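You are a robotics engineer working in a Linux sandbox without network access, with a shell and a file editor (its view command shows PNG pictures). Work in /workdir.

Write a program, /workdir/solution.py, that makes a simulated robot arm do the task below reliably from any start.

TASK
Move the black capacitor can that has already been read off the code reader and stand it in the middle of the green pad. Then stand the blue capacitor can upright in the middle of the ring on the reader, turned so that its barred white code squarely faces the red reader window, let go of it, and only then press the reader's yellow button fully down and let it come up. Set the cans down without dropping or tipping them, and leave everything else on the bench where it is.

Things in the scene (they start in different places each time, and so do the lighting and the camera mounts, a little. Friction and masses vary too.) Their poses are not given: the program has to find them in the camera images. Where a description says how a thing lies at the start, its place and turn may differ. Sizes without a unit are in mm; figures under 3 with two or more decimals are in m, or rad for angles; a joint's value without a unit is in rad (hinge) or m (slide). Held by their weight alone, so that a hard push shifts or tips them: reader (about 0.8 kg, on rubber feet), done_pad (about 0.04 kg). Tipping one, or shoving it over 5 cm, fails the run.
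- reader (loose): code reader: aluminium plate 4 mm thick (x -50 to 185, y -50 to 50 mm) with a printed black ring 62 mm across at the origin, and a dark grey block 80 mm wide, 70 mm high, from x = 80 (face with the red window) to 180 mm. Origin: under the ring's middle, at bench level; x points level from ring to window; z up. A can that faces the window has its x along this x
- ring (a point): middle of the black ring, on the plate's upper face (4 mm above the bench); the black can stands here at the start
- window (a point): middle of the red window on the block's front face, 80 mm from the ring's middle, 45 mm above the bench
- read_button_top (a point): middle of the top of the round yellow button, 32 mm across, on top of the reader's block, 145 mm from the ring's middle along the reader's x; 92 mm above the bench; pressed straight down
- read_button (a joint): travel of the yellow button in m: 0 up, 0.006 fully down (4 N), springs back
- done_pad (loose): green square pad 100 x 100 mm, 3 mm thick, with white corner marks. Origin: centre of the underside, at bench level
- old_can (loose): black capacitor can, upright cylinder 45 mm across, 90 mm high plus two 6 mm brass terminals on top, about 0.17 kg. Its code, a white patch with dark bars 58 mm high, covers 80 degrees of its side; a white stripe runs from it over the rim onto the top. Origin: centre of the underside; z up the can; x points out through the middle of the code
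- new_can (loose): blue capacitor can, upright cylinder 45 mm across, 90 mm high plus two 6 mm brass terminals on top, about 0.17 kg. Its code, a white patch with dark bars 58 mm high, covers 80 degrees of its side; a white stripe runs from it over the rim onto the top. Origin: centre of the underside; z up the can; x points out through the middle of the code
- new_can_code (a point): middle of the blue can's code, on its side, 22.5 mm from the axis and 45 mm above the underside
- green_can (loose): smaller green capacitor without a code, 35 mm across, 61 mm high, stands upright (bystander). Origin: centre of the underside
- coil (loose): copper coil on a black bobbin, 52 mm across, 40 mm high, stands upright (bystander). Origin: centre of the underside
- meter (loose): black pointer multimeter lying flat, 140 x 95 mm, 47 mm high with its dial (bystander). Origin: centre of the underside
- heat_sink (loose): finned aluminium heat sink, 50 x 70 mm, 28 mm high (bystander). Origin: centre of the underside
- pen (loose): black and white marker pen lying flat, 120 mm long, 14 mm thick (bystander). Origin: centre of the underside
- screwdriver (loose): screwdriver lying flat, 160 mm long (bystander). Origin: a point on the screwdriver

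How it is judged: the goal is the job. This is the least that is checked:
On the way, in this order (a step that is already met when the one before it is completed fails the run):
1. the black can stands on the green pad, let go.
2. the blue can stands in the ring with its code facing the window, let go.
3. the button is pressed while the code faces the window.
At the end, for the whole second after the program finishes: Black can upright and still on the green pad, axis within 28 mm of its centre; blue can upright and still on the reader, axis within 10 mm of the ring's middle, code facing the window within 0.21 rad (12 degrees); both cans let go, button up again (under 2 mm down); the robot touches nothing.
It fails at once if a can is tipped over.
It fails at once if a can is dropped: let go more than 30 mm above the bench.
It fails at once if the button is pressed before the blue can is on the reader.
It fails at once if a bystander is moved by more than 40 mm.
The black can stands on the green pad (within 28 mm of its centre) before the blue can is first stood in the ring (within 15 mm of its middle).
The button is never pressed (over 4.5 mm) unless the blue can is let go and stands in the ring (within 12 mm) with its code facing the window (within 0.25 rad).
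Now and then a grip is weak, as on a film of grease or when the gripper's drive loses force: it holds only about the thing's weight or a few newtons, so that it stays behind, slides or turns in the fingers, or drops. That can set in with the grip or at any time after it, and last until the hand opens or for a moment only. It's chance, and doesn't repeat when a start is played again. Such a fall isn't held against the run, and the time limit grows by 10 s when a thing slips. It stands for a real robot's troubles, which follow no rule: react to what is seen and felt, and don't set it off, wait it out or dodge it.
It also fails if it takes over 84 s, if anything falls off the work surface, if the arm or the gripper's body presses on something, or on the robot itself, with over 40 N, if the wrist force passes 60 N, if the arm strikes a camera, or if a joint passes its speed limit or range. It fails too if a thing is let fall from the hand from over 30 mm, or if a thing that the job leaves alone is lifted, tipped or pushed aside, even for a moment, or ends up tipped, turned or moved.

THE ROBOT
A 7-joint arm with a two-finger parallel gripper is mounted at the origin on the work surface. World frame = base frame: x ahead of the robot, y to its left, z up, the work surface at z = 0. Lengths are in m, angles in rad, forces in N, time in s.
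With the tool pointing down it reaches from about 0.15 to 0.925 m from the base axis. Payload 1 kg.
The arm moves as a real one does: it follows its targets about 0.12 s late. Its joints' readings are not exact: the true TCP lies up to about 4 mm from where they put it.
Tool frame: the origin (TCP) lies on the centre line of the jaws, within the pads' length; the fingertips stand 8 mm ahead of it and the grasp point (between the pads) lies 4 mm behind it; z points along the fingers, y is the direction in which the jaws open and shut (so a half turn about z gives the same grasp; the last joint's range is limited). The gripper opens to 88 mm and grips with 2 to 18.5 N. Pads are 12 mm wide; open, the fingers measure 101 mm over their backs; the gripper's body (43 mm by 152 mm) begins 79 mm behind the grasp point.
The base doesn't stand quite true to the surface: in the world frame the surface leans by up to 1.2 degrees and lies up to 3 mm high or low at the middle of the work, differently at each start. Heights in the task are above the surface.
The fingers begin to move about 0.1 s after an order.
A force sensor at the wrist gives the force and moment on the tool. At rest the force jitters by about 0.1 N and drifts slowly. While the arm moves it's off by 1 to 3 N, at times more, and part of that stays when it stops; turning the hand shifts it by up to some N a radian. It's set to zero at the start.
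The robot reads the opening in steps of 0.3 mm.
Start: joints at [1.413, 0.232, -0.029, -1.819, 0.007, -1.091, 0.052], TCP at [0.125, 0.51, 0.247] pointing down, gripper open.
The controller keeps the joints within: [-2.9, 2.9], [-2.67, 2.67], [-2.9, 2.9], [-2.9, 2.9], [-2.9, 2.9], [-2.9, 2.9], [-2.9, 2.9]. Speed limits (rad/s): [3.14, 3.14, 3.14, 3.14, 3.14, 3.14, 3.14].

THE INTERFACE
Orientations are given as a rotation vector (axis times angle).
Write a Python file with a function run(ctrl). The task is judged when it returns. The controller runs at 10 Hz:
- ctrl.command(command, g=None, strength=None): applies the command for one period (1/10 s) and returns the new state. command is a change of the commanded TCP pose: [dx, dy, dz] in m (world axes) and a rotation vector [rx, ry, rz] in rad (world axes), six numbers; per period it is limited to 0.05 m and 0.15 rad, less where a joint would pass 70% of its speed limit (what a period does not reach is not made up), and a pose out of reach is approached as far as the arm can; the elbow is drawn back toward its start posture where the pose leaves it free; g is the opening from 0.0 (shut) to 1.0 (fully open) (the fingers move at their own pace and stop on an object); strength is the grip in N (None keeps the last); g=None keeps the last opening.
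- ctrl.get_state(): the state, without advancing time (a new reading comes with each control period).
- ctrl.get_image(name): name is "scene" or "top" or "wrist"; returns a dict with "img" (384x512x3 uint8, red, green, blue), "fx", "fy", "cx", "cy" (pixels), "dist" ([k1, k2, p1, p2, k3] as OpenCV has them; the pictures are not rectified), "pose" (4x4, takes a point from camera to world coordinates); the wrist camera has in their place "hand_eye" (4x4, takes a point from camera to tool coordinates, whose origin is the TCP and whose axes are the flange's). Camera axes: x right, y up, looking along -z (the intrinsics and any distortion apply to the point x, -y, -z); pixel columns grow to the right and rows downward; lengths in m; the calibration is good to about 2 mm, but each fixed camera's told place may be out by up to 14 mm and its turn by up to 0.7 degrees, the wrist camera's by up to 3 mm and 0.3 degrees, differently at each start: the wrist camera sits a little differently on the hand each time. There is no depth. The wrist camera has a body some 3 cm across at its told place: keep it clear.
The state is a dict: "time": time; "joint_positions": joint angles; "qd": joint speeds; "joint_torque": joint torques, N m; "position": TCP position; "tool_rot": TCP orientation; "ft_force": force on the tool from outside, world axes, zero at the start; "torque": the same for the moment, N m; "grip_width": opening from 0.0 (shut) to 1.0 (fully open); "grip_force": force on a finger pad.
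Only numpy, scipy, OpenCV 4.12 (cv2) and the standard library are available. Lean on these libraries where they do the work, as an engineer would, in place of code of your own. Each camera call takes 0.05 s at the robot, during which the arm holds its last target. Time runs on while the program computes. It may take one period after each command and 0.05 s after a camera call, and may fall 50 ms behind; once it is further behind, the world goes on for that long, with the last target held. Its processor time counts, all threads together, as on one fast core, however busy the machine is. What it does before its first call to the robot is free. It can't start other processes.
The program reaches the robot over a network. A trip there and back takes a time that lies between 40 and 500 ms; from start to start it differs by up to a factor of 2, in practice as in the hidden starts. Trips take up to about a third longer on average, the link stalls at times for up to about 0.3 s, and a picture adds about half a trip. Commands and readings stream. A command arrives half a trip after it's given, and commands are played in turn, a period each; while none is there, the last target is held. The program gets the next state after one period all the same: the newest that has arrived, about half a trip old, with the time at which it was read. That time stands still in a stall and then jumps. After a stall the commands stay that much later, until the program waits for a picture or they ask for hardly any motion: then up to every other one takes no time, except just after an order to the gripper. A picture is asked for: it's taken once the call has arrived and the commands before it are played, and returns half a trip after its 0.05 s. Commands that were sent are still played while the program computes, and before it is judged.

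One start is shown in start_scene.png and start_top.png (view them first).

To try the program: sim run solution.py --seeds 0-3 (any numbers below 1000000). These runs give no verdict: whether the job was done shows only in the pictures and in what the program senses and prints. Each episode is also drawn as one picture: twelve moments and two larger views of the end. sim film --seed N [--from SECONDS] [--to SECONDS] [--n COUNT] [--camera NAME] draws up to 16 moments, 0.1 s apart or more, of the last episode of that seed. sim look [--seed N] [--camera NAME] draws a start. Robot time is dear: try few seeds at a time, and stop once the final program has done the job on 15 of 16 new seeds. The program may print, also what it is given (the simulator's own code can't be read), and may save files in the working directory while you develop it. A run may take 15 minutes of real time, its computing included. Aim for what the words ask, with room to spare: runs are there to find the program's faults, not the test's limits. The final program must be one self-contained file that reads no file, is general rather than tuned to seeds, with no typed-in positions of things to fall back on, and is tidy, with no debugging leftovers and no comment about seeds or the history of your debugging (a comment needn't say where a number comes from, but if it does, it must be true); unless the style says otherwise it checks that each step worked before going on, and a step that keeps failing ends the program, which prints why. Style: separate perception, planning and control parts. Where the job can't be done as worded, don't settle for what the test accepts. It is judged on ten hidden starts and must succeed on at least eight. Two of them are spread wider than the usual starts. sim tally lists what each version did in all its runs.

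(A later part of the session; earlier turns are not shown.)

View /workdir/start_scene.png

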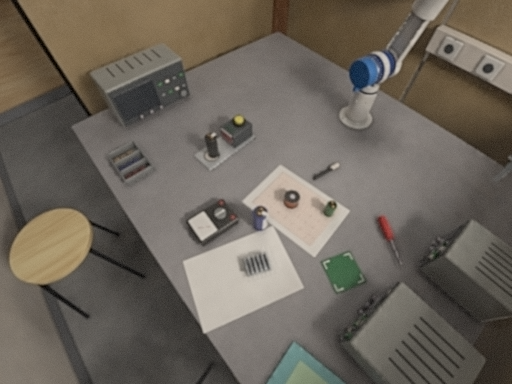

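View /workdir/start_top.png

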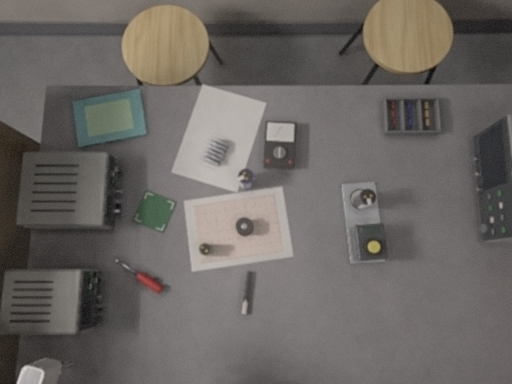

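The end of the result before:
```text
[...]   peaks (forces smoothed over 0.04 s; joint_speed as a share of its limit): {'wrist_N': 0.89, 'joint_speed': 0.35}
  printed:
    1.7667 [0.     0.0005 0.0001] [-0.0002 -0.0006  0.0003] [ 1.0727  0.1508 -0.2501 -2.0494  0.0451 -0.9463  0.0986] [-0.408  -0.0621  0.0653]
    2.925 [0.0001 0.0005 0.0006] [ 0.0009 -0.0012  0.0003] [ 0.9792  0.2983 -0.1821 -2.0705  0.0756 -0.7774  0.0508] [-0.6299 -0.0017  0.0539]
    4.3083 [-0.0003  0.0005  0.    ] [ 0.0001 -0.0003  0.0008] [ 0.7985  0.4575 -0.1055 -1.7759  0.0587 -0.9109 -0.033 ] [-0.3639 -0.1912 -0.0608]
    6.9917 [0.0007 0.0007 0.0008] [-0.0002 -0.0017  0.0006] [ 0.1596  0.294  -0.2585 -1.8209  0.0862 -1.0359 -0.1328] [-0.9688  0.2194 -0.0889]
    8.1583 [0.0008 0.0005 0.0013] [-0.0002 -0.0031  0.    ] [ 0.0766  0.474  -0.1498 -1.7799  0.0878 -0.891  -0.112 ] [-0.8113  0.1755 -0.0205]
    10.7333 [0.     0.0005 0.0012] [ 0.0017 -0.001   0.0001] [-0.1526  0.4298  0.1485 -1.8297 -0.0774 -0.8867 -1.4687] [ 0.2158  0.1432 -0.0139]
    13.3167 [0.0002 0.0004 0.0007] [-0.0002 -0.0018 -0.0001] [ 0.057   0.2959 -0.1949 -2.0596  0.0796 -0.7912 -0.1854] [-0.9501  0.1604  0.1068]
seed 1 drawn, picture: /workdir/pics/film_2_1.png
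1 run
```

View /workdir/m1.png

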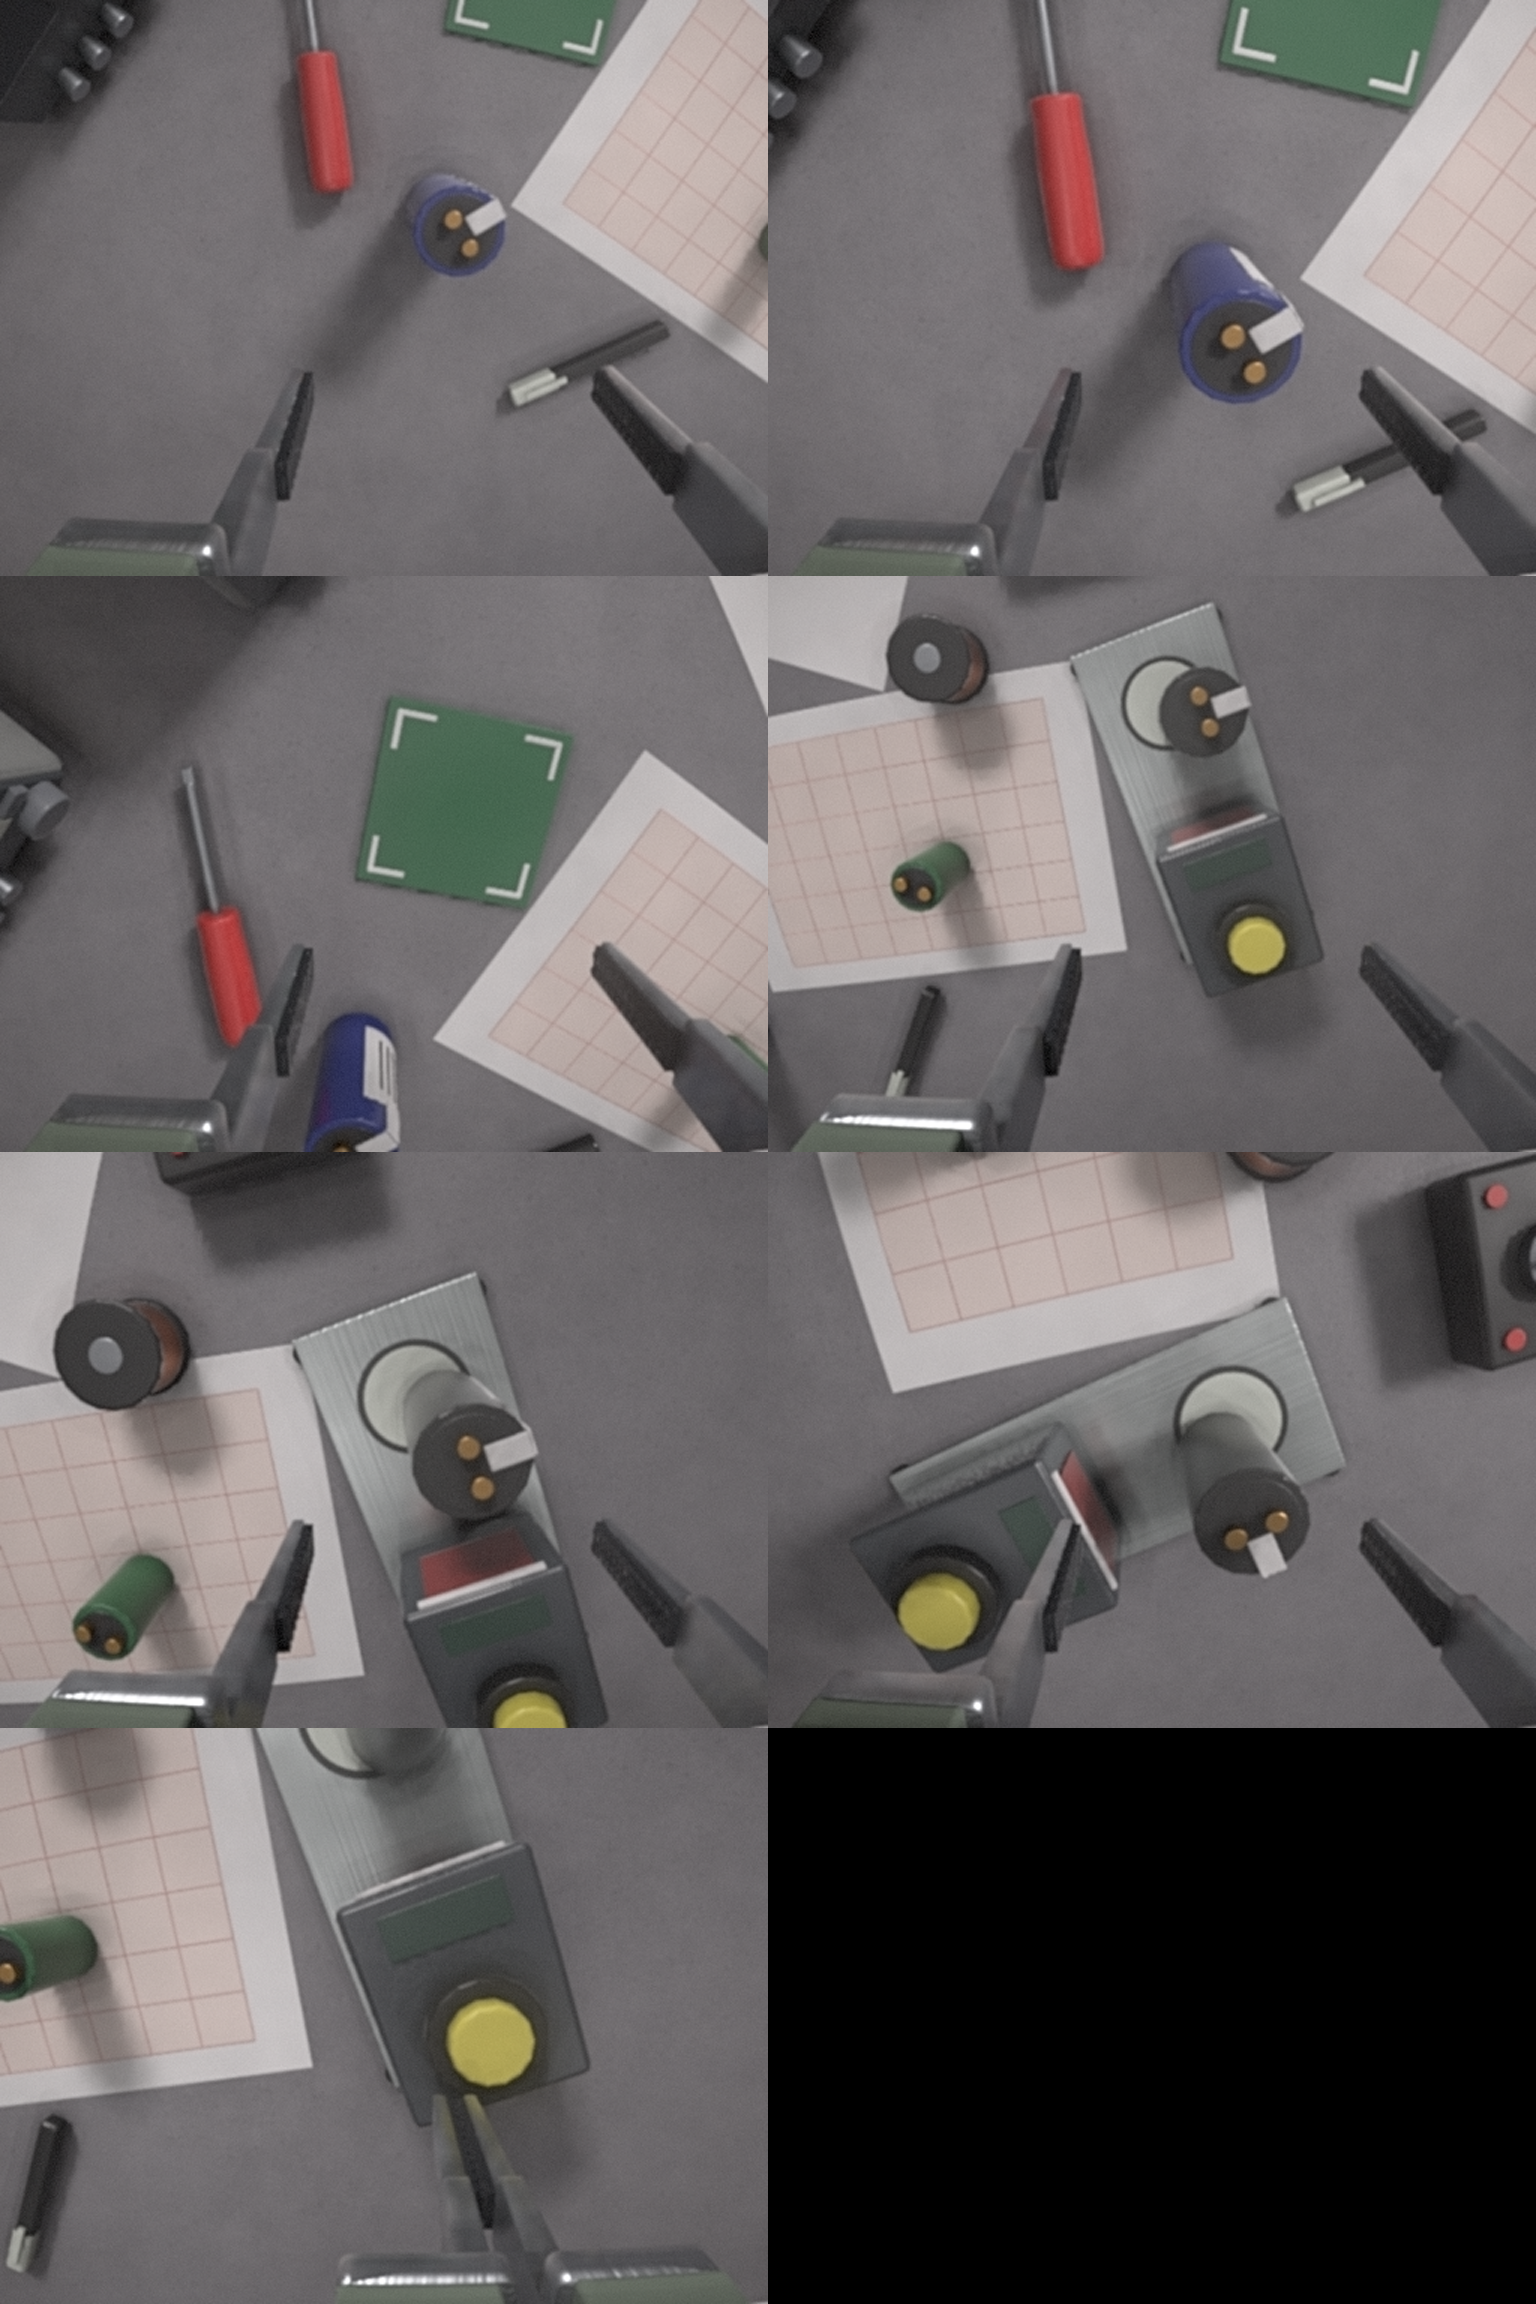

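```bash
cd /workdir; cat > t2.py <<'E'
import pickle,cv2,mont,numpy as np
from scipy.spatial.transform import Rotation as Ro
np.set_printoptions(precision=4,suppress=True)
log,shots=pickle.load(open('d/p1.pkl','rb'))
def cam(im,s):
    K=np.array([[im['fx'],0,im['cx']],[0,im['fy'],im['cy']],[0,0,1]])
    if 'pose' in im: T=im['pose']
    else:
        T=np.eye(4);T[:3,:3]=Ro.from_rotvec(s['tool_rot']).as_matrix();T[:3,3]=s['position'];T=T@im['hand_eye']
    return K,im['dist'],T@np.diag([1,-1,-1,1])
def ray(c,uv):
    n=cv2.undistortPoints(np.array([[uv]],float),c[0],c[1])[0,0]; r=c[2][:3,:3]@[*n,1]; return c[2][:3,3],r/np.linalg.norm(r)
def tri(rs):
    A=sum(np.eye(3)-np.outer(r,r) for o,r in rs);b=sum((np.eye(3)-np.outer(r,r))@o for o,r in rs);p=np.linalg.solve(A,b)
    return p,[np.linalg.norm(np.cross(p-o,r)) for o,r in rs]
def rect(im,c,ctr,half,n):
    g=np.linspace(-half,half,n);X,Y=np.meshgrid(g,g);P=np.stack([ctr[0]+X,ctr[1]+Y,ctr[2]+0*X],-1).reshape(-1,3)
    Q=(P-c[2][:3,3])@c[2][:3,:3];uv=cv2.projectPoints(Q,np.zeros(3),np.zeros(3),c[0],c[1])[0].reshape(n,n,2).astype('f4')
    return cv2.remap(im['img'][...,::-1],uv,None,cv2.INTER_CUBIC)
C={n:cam(im,s) for n,im,s in shots};I={n:im for n,im,s in shots}
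B={}
for n,im,s in shots:
    h=cv2.cvtColor(im['img'],cv2.COLOR_RGB2HSV);m=cv2.inRange(h,(10,90,90),(22,255,255))
    k,l,st,ce=cv2.connectedComponentsWithStats(m)
    B[n]=[ce[i] for i in range(1,k) if st[i,4]>30]
    print(n,s['time'],[(ce[i].round(1),st[i,4],im['img'][l==i].mean(0).round()) for i in range(1,k) if st[i,4]>30])
for i in range(2): print(tri([ray(C[n],B[n][i]) for n in('newhi','newlo')]))
for i in range(2): print(tri([ray(C[n],B[n][i]) for n in('rhi','old')]))
for i in range(2): print(tri([ray(C[n],B[n][i]) for n in('rhi','old','old2')]))
p=np.mean([tri([ray(C[n],B[n][i]) for n in('newhi','newlo')])[0] for i in range(2)],0)-[0,0,.005]
q=np.mean([tri([ray(C[n],B[n][i]) for n in('rhi','old')])[0] for i in range(2)],0)-[0,0,.005]
mont.mont([rect(I[n],C[n],c,.03,600) for n,c in(('newhi',p),('newlo',p),('rhi',q),('old',q))]+[rect(I['old2'],C['old2'],q-[0,0,.09],.06,600),rect(I['pad'],C['pad'],[.47,.37,.003],.1,600)],3,'m1.png')
d=pickle.load(open('d/p0.pkl','rb'));ct=cam(d['top'],0);cs=cam(d['scene'],0)
print('box',tri([ray(ct,(101,159)),ray(cs,(343,334))]),tri([ray(ct,(98,234)),ray(cs,(389,274))]),tri([ray(ct,(80,276)),ray(cs,(430,246))]))
for s,p,r in log[:24]: print(s['time'],p,s['position']-p,s['ft_force'],abs(s['qd']).max())
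print([round(s['grip_width'],3) for s,p,r in log[-24:]])
E
python3 t2.py
```

View /workdir/m1.png

```text
newhi 1.925 [(array([301.6, 146. ]), np.int32(72), array([150., 121.,  88.])), (array([312.7, 164.9]), np.int32(58), array([145., 118.,  87.]))]
newlo 3.1083 [(array([309.1, 224.3]), np.int32(177), array([143., 115.,  82.])), (array([323.7, 247.9]), np.int32(141), array([146., 117.,  84.]))]
pad 4.4833 []
rhi 7.15 [(array([287. ,  79.8]), np.int32(49), array([138., 112.,  82.])), (array([294.5, 100.8]), np.int32(53), array([134., 109.,  80.])), (array([ 87.8, 205.5]), np.int32(51), array([125., 104.,  74.])), (array([103.9, 211.9]), np.int32(50), array([128., 106.,  77.]))]
old 8.3417 [(array([312.2, 196.9]), np.int32(148), array([125., 100.,  72.])), (array([321.1, 223.8]), np.int32(164), array([126., 101.,  72.])), (array([ 54.8, 321.1]), np.int32(64), array([108.,  88.,  62.])), (array([ 74.9, 329.1]), np.int32(61), array([110.,  89.,  63.]))]
old2 10.9083 [(array([338.4, 246.2]), np.int32(119), array([117.,  93.,  66.])), (array([311.9, 257.8]), np.int32(121), array([107.,  86.,  61.]))]
btn 13.4667 [(array([  4.2, 163.4]), np.int32(100), array([122.,  97.,  66.]))]
(array([0.344 , 0.3184, 0.1004]), [np.float64(2.594747692109097e-05), np.float64(2.594747692100543e-05)])
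(array([0.339 , 0.3031, 0.1   ]), [np.float64(1.311682294894597e-05), np.float64(1.3116822949026061e-05)])
(array([ 0.6031, -0.0578,  0.1019]), [np.float64(0.0001815510362227755), np.float64(0.00018155103622272362)])
(array([ 0.5882, -0.0634,  0.1018]), [np.float64(0.0003618227039570893), np.float64(0.00036182270395705945)])
(array([ 0.6021, -0.0586,  0.1007]), [np.float64(0.0012110207457369413), np.float64(0.0009735723819448483), np.float64(0.0020956174882386385)])
(array([ 0.5873, -0.0642,  0.1014]), [np.float64(0.0010158363760289146), np.float64(0.0011322165384261018), np.float64(0.0019883512852948326)])
box (array([0.7052, 0.5168, 0.0587]), [np.float64(0.018131917489215676), np.float64(0.01813191748921567)]) (array([0.4886, 0.5277, 0.0331]), [np.float64(0.015718702157683177), np.float64(0.015718702157682996)]) (array([0.3701, 0.5574, 0.0828]), [np.float64(0.010042979614083073), np.float64(0.010042979614083158)])
0.0667 [0.1286 0.5053 0.2449] [-0.0036  0.0041  0.0009] [-0.001   0.0402 -0.0064] 0.0014804683086720742
0.1667 [0.1387 0.4939 0.2424] [-0.0134  0.0152  0.0032] [-0.1641  1.1108  0.5417] 0.04026581599322749
0.2583 [0.1539 0.4767 0.2386] [-0.0247  0.028   0.0059] [ 0.0827  0.597  -0.5126] 0.14780941694597657
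0.375 [0.173  0.4551 0.2339] [-0.0309  0.0354  0.0077] [-1.2838 -0.1236 -0.4643] 0.2638915975245325
0.4583 [0.1946 0.4306 0.2286] [-0.0389  0.0449  0.0101] [-0.7001  0.2688  0.1778] 0.31119340957039265
0.5667 [0.2175 0.4047 0.2229] [-0.0408  0.0473  0.0109] [0.6101 1.2893 1.3462] 0.33129046138315954
0.6667 [0.2404 0.3788 0.2172] [-0.042   0.0489  0.0113] [-1.006   0.1873 -1.1411] 0.3315295522827398
0.7667 [0.262  0.3543 0.2119] [-0.041   0.0476  0.0111] [-0.0429  0.7675 -0.6788] 0.37605474943059847
0.8667 [0.2811 0.3327 0.2072] [-0.0376  0.0435  0.0103] [-0.5447  0.1337 -0.8224] 0.4020646556839652
0.95 [0.2963 0.3155 0.2034] [-0.0352  0.0405  0.0097] [-0.0257 -0.164  -0.0788] 0.4024195631132846
1.0667 [0.3064 0.3041 0.2009] [-0.0237  0.027   0.007 ] [-1.3801 -0.39    0.0808] 0.3678797742217487
1.1667 [0.31 0.3  0.2 ] [-0.0131  0.0146  0.005 ] [-1.3533 -0.7517 -1.1116] 0.2976896797864939
1.2667 [0.31 0.3  0.2 ] [-0.004   0.0044  0.0028] [-0.0701 -0.0602  0.2417] 0.1872855303652601
1.375 [0.31 0.3  0.2 ] [ 0.0001 -0.0001  0.0015] [-0.1652 -0.0153  0.2551] 0.09150509548683464
1.4667 [0.31 0.3  0.2 ] [ 0.0006 -0.0003  0.0011] [-0.3694  0.0722 -0.0444] 0.08006798583889303
1.5667 [0.31 0.3  0.2 ] [0.0003 0.0003 0.0006] [-0.4985 -0.0196 -0.113 ] 0.07545341469692828
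1.6667 [0.31 0.3  0.2 ] [0.0001 0.0005 0.0002] [-0.543   0.0456  0.0597] 0.06509827113326408
1.7667 [0.31 0.3  0.2 ] [0.     0.0005 0.0001] [-0.408  -0.0621  0.0653] 0.06322848848720204
2.0167 [0.3139 0.3023 0.1883] [-0.0038 -0.0018  0.0123] [-0.4816 -0.0271  0.1422] 0.010720194001911789
2.125 [0.3225 0.3075 0.1625] [-0.0106 -0.0059  0.0359] [-0.7979  0.2775  0.6088] 0.18859111575241017
2.225 [0.3311 0.3127 0.1367] [-0.0142 -0.0075  0.0484] [0.9094 0.524  0.3505] 0.4558162072788166
2.325 [0.335 0.315 0.125] [-0.0108 -0.0054  0.0367] [-0.0875  0.0211  0.6069] 0.5366210980202241
2.4333 [0.335 0.315 0.125] [-0.0039 -0.002   0.0129] [-0.8393 -0.8794 -0.4789] 0.3464001048392572
2.5083 [0.335 0.315 0.125] [-0.0015 -0.0009  0.004 ] [-0.5514  0.5445 -0.2882] 0.13967313121220784
[1.001, 0.975, 0.805, 0.612, 0.385, 0.155, 0.03, 0.004, 0.004, 0.004, 0.004, 0.004, 0.004, 0.004, 0.004, 0.004, 0.004, 0.004, 0.004, 0.004, 0.004, 0.004, 0.004, 0.004]
```

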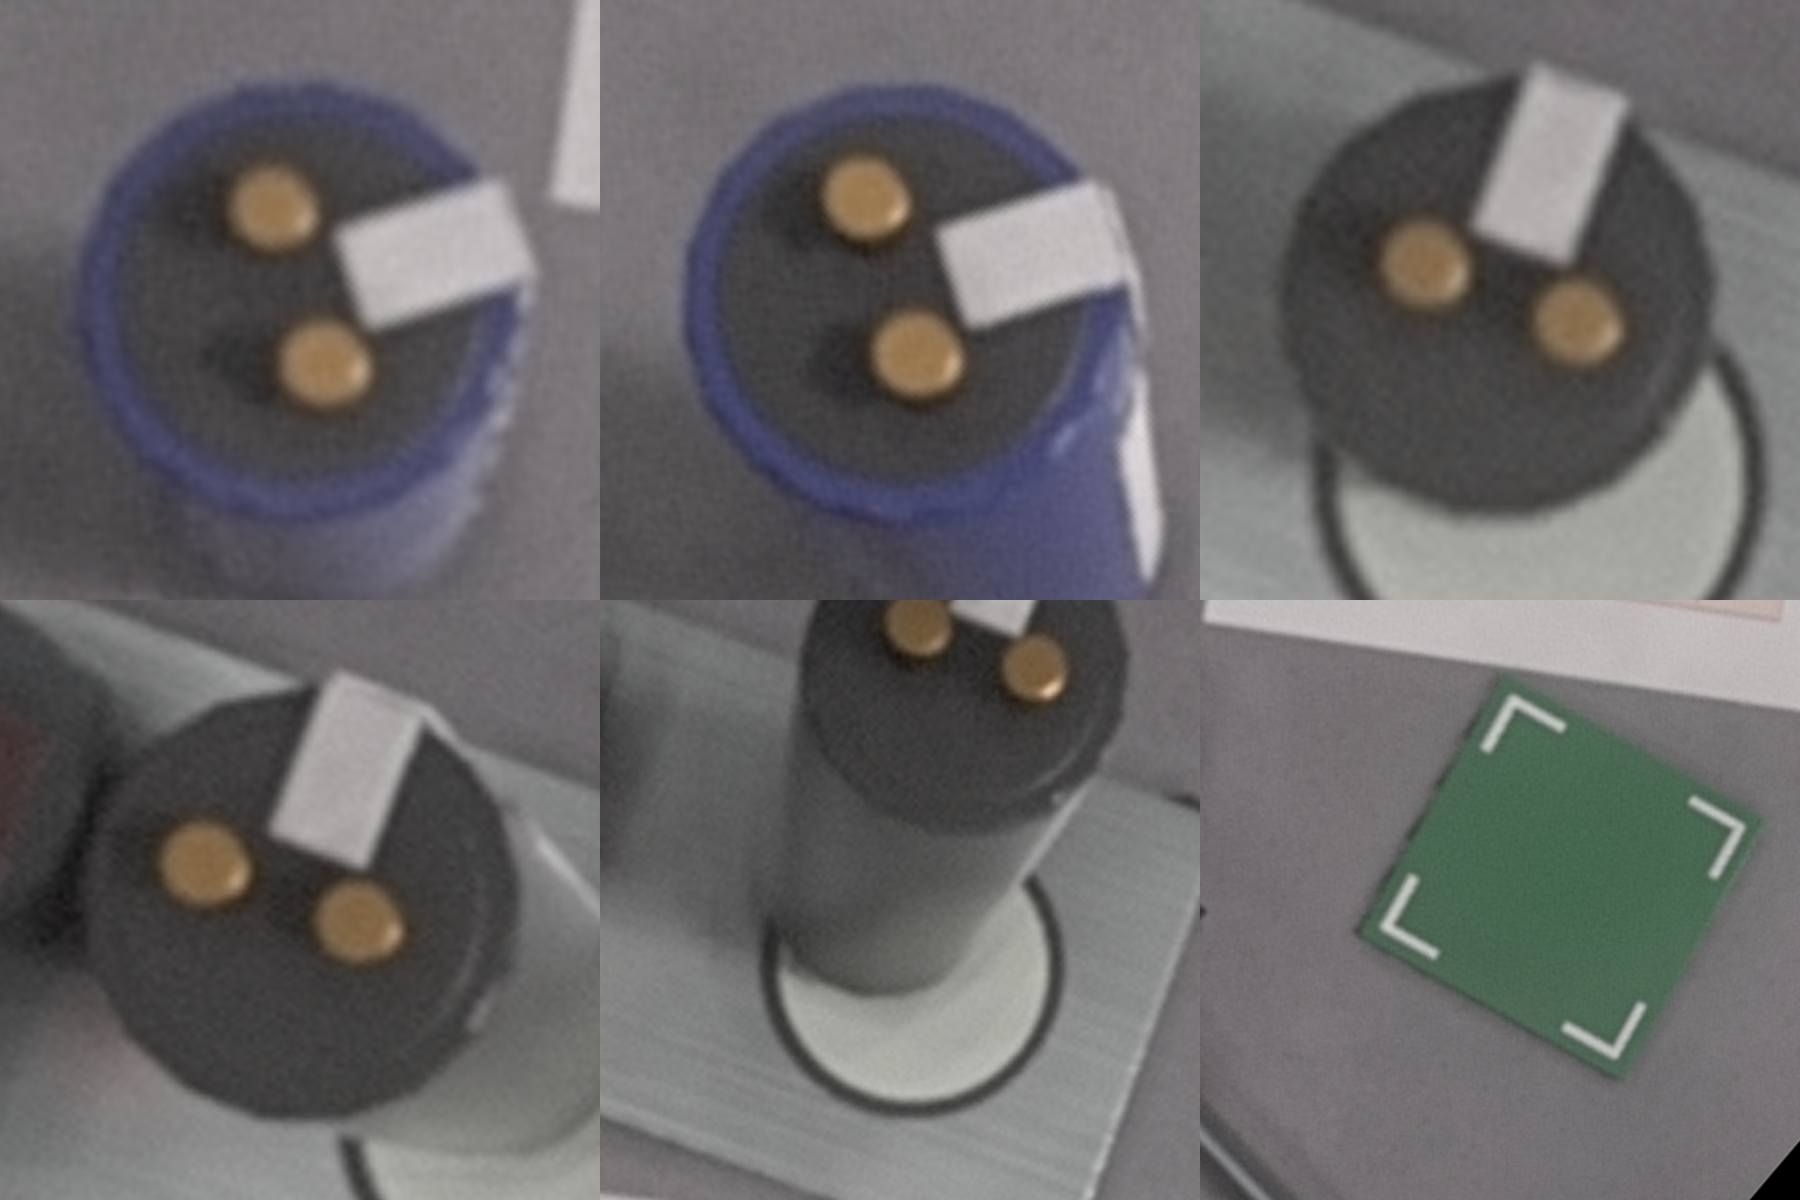

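```bash
cd /workdir; mkdir -p L; for s in $(seq 10 39); do for c in top scene; do f=$(sim look --seed $s --camera $c | awk '{print $2}'); mv $f L/${c}_$s.png; done; done; python3 - <<'E'
import cv2,mont
mont.mont([cv2.imread(f'L/top_{s}.png')[70:350,70:440] for s in range(10,40)],5,'m1.png')
E
```

View /workdir/m1.png

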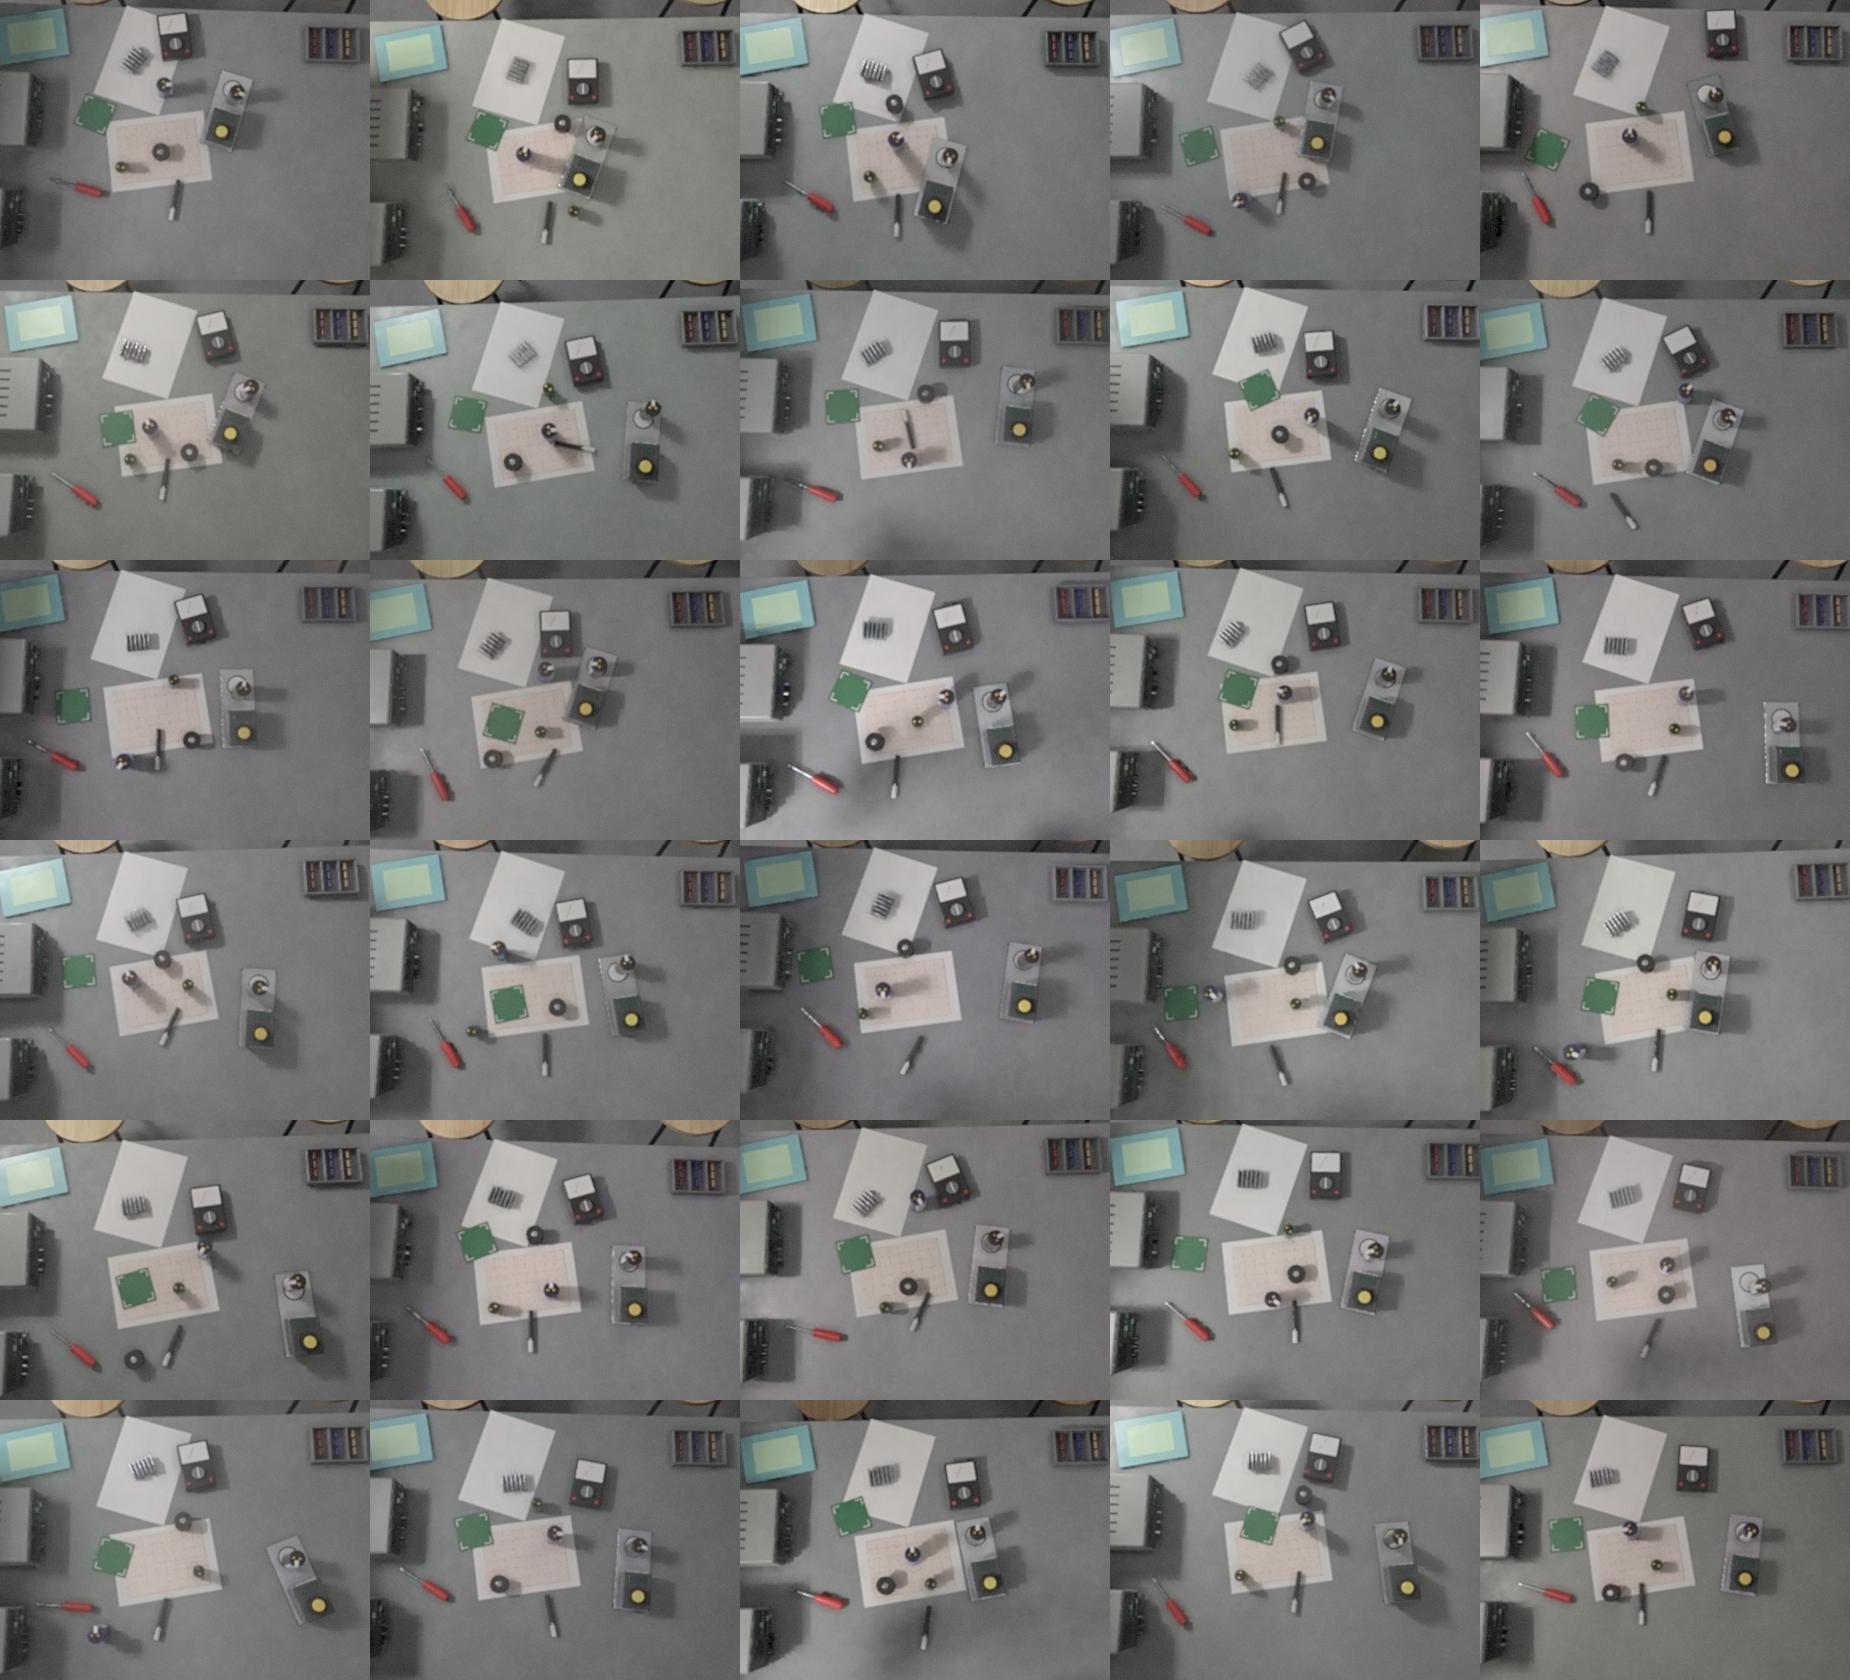

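```bash
cd /workdir; python3 - <<'E'
import cv2,mont,numpy as np
mont.mont([cv2.imread(f'L/scene_{s}.png')[90:320,140:420] for s in range(10,40)],6,'m1.png')
def blobs(m,sc):
    k,l,st,ce=cv2.connectedComponentsWithStats(m.astype('u1'))
    return [(int(ce[i][0]),int(ce[i][1]),int(st[i,4]),round(float(np.percentile(sc[l==i],80)),2)) for i in np.argsort(-st[:,4])[1:6] if st[i,4]>=4]
for s in range(10,40):
  for c in('top','scene'):
    a=cv2.GaussianBlur(cv2.imread(f'L/{c}_{s}.png').astype('f4'),(0,0),.8); med=np.median(a[100:290,130:380].reshape(-1,3),0); a=a/med
    b,g,r=cv2.split(a); v=a.max(2)+.15
    bl=(b-np.maximum(r,g))/v; gr=(g-np.maximum(r,b))/v; ye=(np.minimum(r,g)-b)/v
    roi=np.zeros(b.shape,bool); roi[110:320,130:400]=1
    print(s,c[0],'B',blobs((bl>.08)&roi,bl)[:3],'G',blobs((gr>.12)&roi,gr)[:2],'Y',blobs((ye>.25)&roi,ye)[:2])
E
```

View /workdir/m1.png

```text
10 t B [(398, 116, 37, 0.2), (235, 161, 24, 0.1)] G [(165, 183, 790, 0.17)] Y [(291, 201, 137, 0.34)]
10 s B [(248, 226, 120, 0.15), (131, 154, 11, 0.1)] G [(311, 261, 820, 0.18)] Y [(243, 159, 83, 0.33)]
11 t B [] G [(186, 200, 753, 0.19)] Y [(280, 249, 132, 0.32)]
11 s B [(291, 210, 100, 0.22)] G [(297, 255, 750, 0.2), (292, 162, 64, 0.2)] Y [(273, 159, 102, 0.32)]
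12 t B [(397, 118, 70, 0.2)] G [(167, 189, 801, 0.18)] Y [(264, 276, 156, 0.33)]
12 s B [(283, 215, 145, 0.29), (133, 163, 32, 0.1)] G [(306, 272, 833, 0.21), (319, 215, 25, 0.17)] Y [(302, 156, 90, 0.32)]
13 t B [(207, 272, 13, 0.1)] G [(159, 215, 751, 0.16)] Y [(276, 212, 59, 0.31)]
13 s B [(327, 191, 224, 0.29)] G [(331, 253, 771, 0.22), (260, 219, 40, 0.16)] Y [(251, 175, 95, 0.31)]
14 t B [(222, 210, 20, 0.11), (398, 114, 16, 0.15)] G [(140, 218, 666, 0.19)] Y [(315, 207, 123, 0.32)]
14 s B [(292, 207, 65, 0.14), (131, 158, 18, 0.13)] G [(355, 258, 692, 0.16)] Y [(234, 149, 38, 0.31)]
15 t B [] G [(187, 218, 607, 0.13)] Y [(300, 223, 62, 0.31)]
15 s B [(301, 205, 11, 0.11), (293, 203, 7, 0.1)] G [(318, 234, 682, 0.19), (326, 205, 41, 0.16)] Y [(251, 154, 113, 0.32)]
16 t B [] G [(167, 204, 692, 0.16)] Y [(345, 257, 135, 0.32)]
16 s B [(279, 198, 165, 0.3), (131, 167, 25, 0.17)] G [(324, 267, 814, 0.19), (251, 226, 31, 0.14)] Y [(248, 130, 89, 0.31)]
17 t B [] G [(172, 195, 786, 0.17)] Y [(349, 218, 74, 0.32)]
17 s B [(294, 183, 170, 0.24)] G [(313, 259, 815, 0.21)] Y [(212, 143, 73, 0.3)]
18 t B [] G [(218, 179, 761, 0.19)] Y [(340, 243, 144, 0.32)]
18 s B [(257, 189, 203, 0.27)] G [(274, 242, 658, 0.17), (329, 213, 31, 0.15)] Y [(242, 134, 73, 0.3)]
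19 t B [(396, 119, 118, 0.23), (273, 186, 105, 0.13)] G [(187, 204, 732, 0.16)] Y [(299, 254, 49, 0.3)]
19 s B [(230, 201, 231, 0.35)] G [(299, 245, 733, 0.21), (313, 200, 11, 0.14)] Y [(259, 146, 41, 0.29)]
20 t B [(396, 116, 91, 0.16), (199, 272, 71, 0.13)] G [(143, 215, 824, 0.19)] Y [(313, 242, 72, 0.32)]
20 s B [(335, 185, 225, 0.26)] G [(342, 253, 820, 0.23), (259, 205, 44, 0.17)] Y [(250, 135, 80, 0.32)]
21 t B [(394, 119, 146, 0.22), (241, 185, 50, 0.11)] G [(203, 233, 788, 0.15)] Y [(285, 218, 52, 0.31)]
21 s B [(243, 211, 214, 0.28)] G [(299, 209, 590, 0.2), (282, 182, 17, 0.15)] Y [(242, 160, 75, 0.3)]
22 t B [(282, 206, 14, 0.09)] G [(179, 200, 880, 0.21)] Y [(335, 260, 119, 0.32)]
22 s B [(133, 168, 62, 0.16), (255, 188, 22, 0.11)] G [(310, 260, 707, 0.17)] Y [(260, 137, 27, 0.28)]
23 t B [] G [(198, 198, 793, 0.19)] Y [(337, 230, 110, 0.31)]
23 s B [(267, 206, 14, 0.11)] G [(295, 247, 674, 0.18)] Y [(234, 145, 43, 0.29)]
24 t B [] G [(181, 230, 867, 0.19)] Y [(382, 280, 181, 0.33)]
24 s B [(255, 191, 160, 0.28), (130, 159, 11, 0.11)] G [(331, 237, 744, 0.22), (281, 183, 22, 0.16)] Y [(243, 110, 20, 0.31)]
25 t B [(397, 113, 31, 0.17)] G [(148, 201, 726, 0.16)] Y [(330, 263, 47, 0.29)]
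25 s B [(131, 165, 17, 0.14), (304, 228, 15, 0.14)] G [(329, 280, 880, 0.21), (269, 196, 37, 0.19)] Y [(263, 133, 55, 0.29)]
26 t B [(202, 184, 77, 0.12)] G [(208, 233, 825, 0.18)] Y [(331, 249, 159, 0.35)]
26 s B [(287, 251, 108, 0.14), (130, 171, 6, 0.11)] G [(314, 218, 601, 0.2), (353, 220, 70, 0.19)] Y [(249, 138, 97, 0.35)]
27 t B [] G [(144, 194, 854, 0.2), (130, 114, 17, 0.12)] Y [(354, 235, 181, 0.35)]
27 s B [(303, 218, 135, 0.2), (130, 170, 7, 0.12)] G [(337, 286, 944, 0.22), (329, 221, 36, 0.18)] Y [(233, 137, 86, 0.34)]
28 t B [(170, 218, 78, 0.12), (166, 229, 19, 0.11)] G [(141, 232, 720, 0.16)] Y [(300, 248, 48, 0.29)]
28 s B [(324, 246, 213, 0.18)] G [(353, 267, 785, 0.16)] Y [(255, 152, 16, 0.28)]
29 t B [(166, 276, 69, 0.14)] G [(189, 225, 876, 0.2)] Y [(295, 247, 163, 0.33)]
29 s B [(368, 221, 291, 0.31), (130, 172, 11, 0.12)] G [(321, 242, 716, 0.24), (275, 199, 21, 0.15)] Y [(271, 161, 95, 0.33)]
30 t B [(276, 189, 44, 0.12), (398, 116, 36, 0.16), (278, 201, 17, 0.1)] G [(205, 238, 787, 0.16)] Y [(379, 292, 181, 0.32)]
30 s B [(237, 196, 225, 0.34), (130, 111, 8, 0.08)] G [(304, 220, 602, 0.19), (277, 193, 29, 0.17)] Y [(242, 110, 14, 0.28)]
31 t B [(396, 123, 168, 0.21)] G [(176, 191, 868, 0.22)] Y [(334, 259, 148, 0.32)]
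31 s B [(276, 181, 53, 0.15)] G [(297, 260, 840, 0.2), (320, 203, 12, 0.13)] Y [(235, 131, 41, 0.3)]
32 t B [(243, 153, 21, 0.11), (398, 112, 10, 0.16), (253, 147, 6, 0.09)] G [(185, 203, 878, 0.21)] Y [(320, 239, 181, 0.35)]
32 s B [(236, 226, 220, 0.21)] G [(311, 237, 741, 0.22), (320, 187, 38, 0.17)] Y [(251, 137, 88, 0.35)]
33 t B [] G [(149, 203, 821, 0.17)] Y [(324, 246, 118, 0.33)]
33 s B [(310, 188, 149, 0.17), (134, 167, 64, 0.14)] G [(341, 270, 754, 0.17)] Y [(259, 141, 32, 0.29)]
34 t B [(398, 115, 17, 0.13)] G [(148, 234, 816, 0.17)] Y [(353, 282, 60, 0.31)]
34 s B [(269, 187, 115, 0.17), (132, 155, 33, 0.12)] G [(348, 248, 718, 0.18)] Y [(258, 110, 14, 0.28)]
35 t B [(171, 306, 116, 0.13)] G [(183, 226, 758, 0.15)] Y [(388, 274, 89, 0.32)]
35 s B [(370, 194, 87, 0.18), (364, 184, 16, 0.13)] G [(317, 233, 676, 0.2), (272, 177, 26, 0.17)] Y [(231, 110, 14, 0.29)]
36 t B [(396, 118, 116, 0.19)] G [(173, 200, 792, 0.17)] Y [(338, 266, 129, 0.32)]
36 s B [(251, 199, 174, 0.29)] G [(302, 253, 755, 0.19), (242, 230, 48, 0.17)] Y [(240, 129, 77, 0.31)]
37 t B [(242, 230, 9, 0.09)] G [(180, 186, 842, 0.22)] Y [(319, 252, 172, 0.33)]
37 s B [(280, 200, 21, 0.12)] G [(294, 270, 761, 0.16)] Y [(250, 146, 49, 0.31)]
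38 t B [] G [(219, 195, 763, 0.17)] Y [(367, 257, 139, 0.33)]
38 s B [(247, 203, 192, 0.32)] G [(282, 234, 698, 0.2), (325, 211, 43, 0.19)] Y [(234, 120, 85, 0.32)]
39 t B [(395, 118, 127, 0.25), (225, 200, 11, 0.09)] G [(156, 203, 730, 0.17)] Y [(334, 248, 67, 0.31)]
39 s B [(272, 220, 87, 0.16)] G [(323, 261, 727, 0.16)] Y [(232, 133, 17, 0.28)]
```

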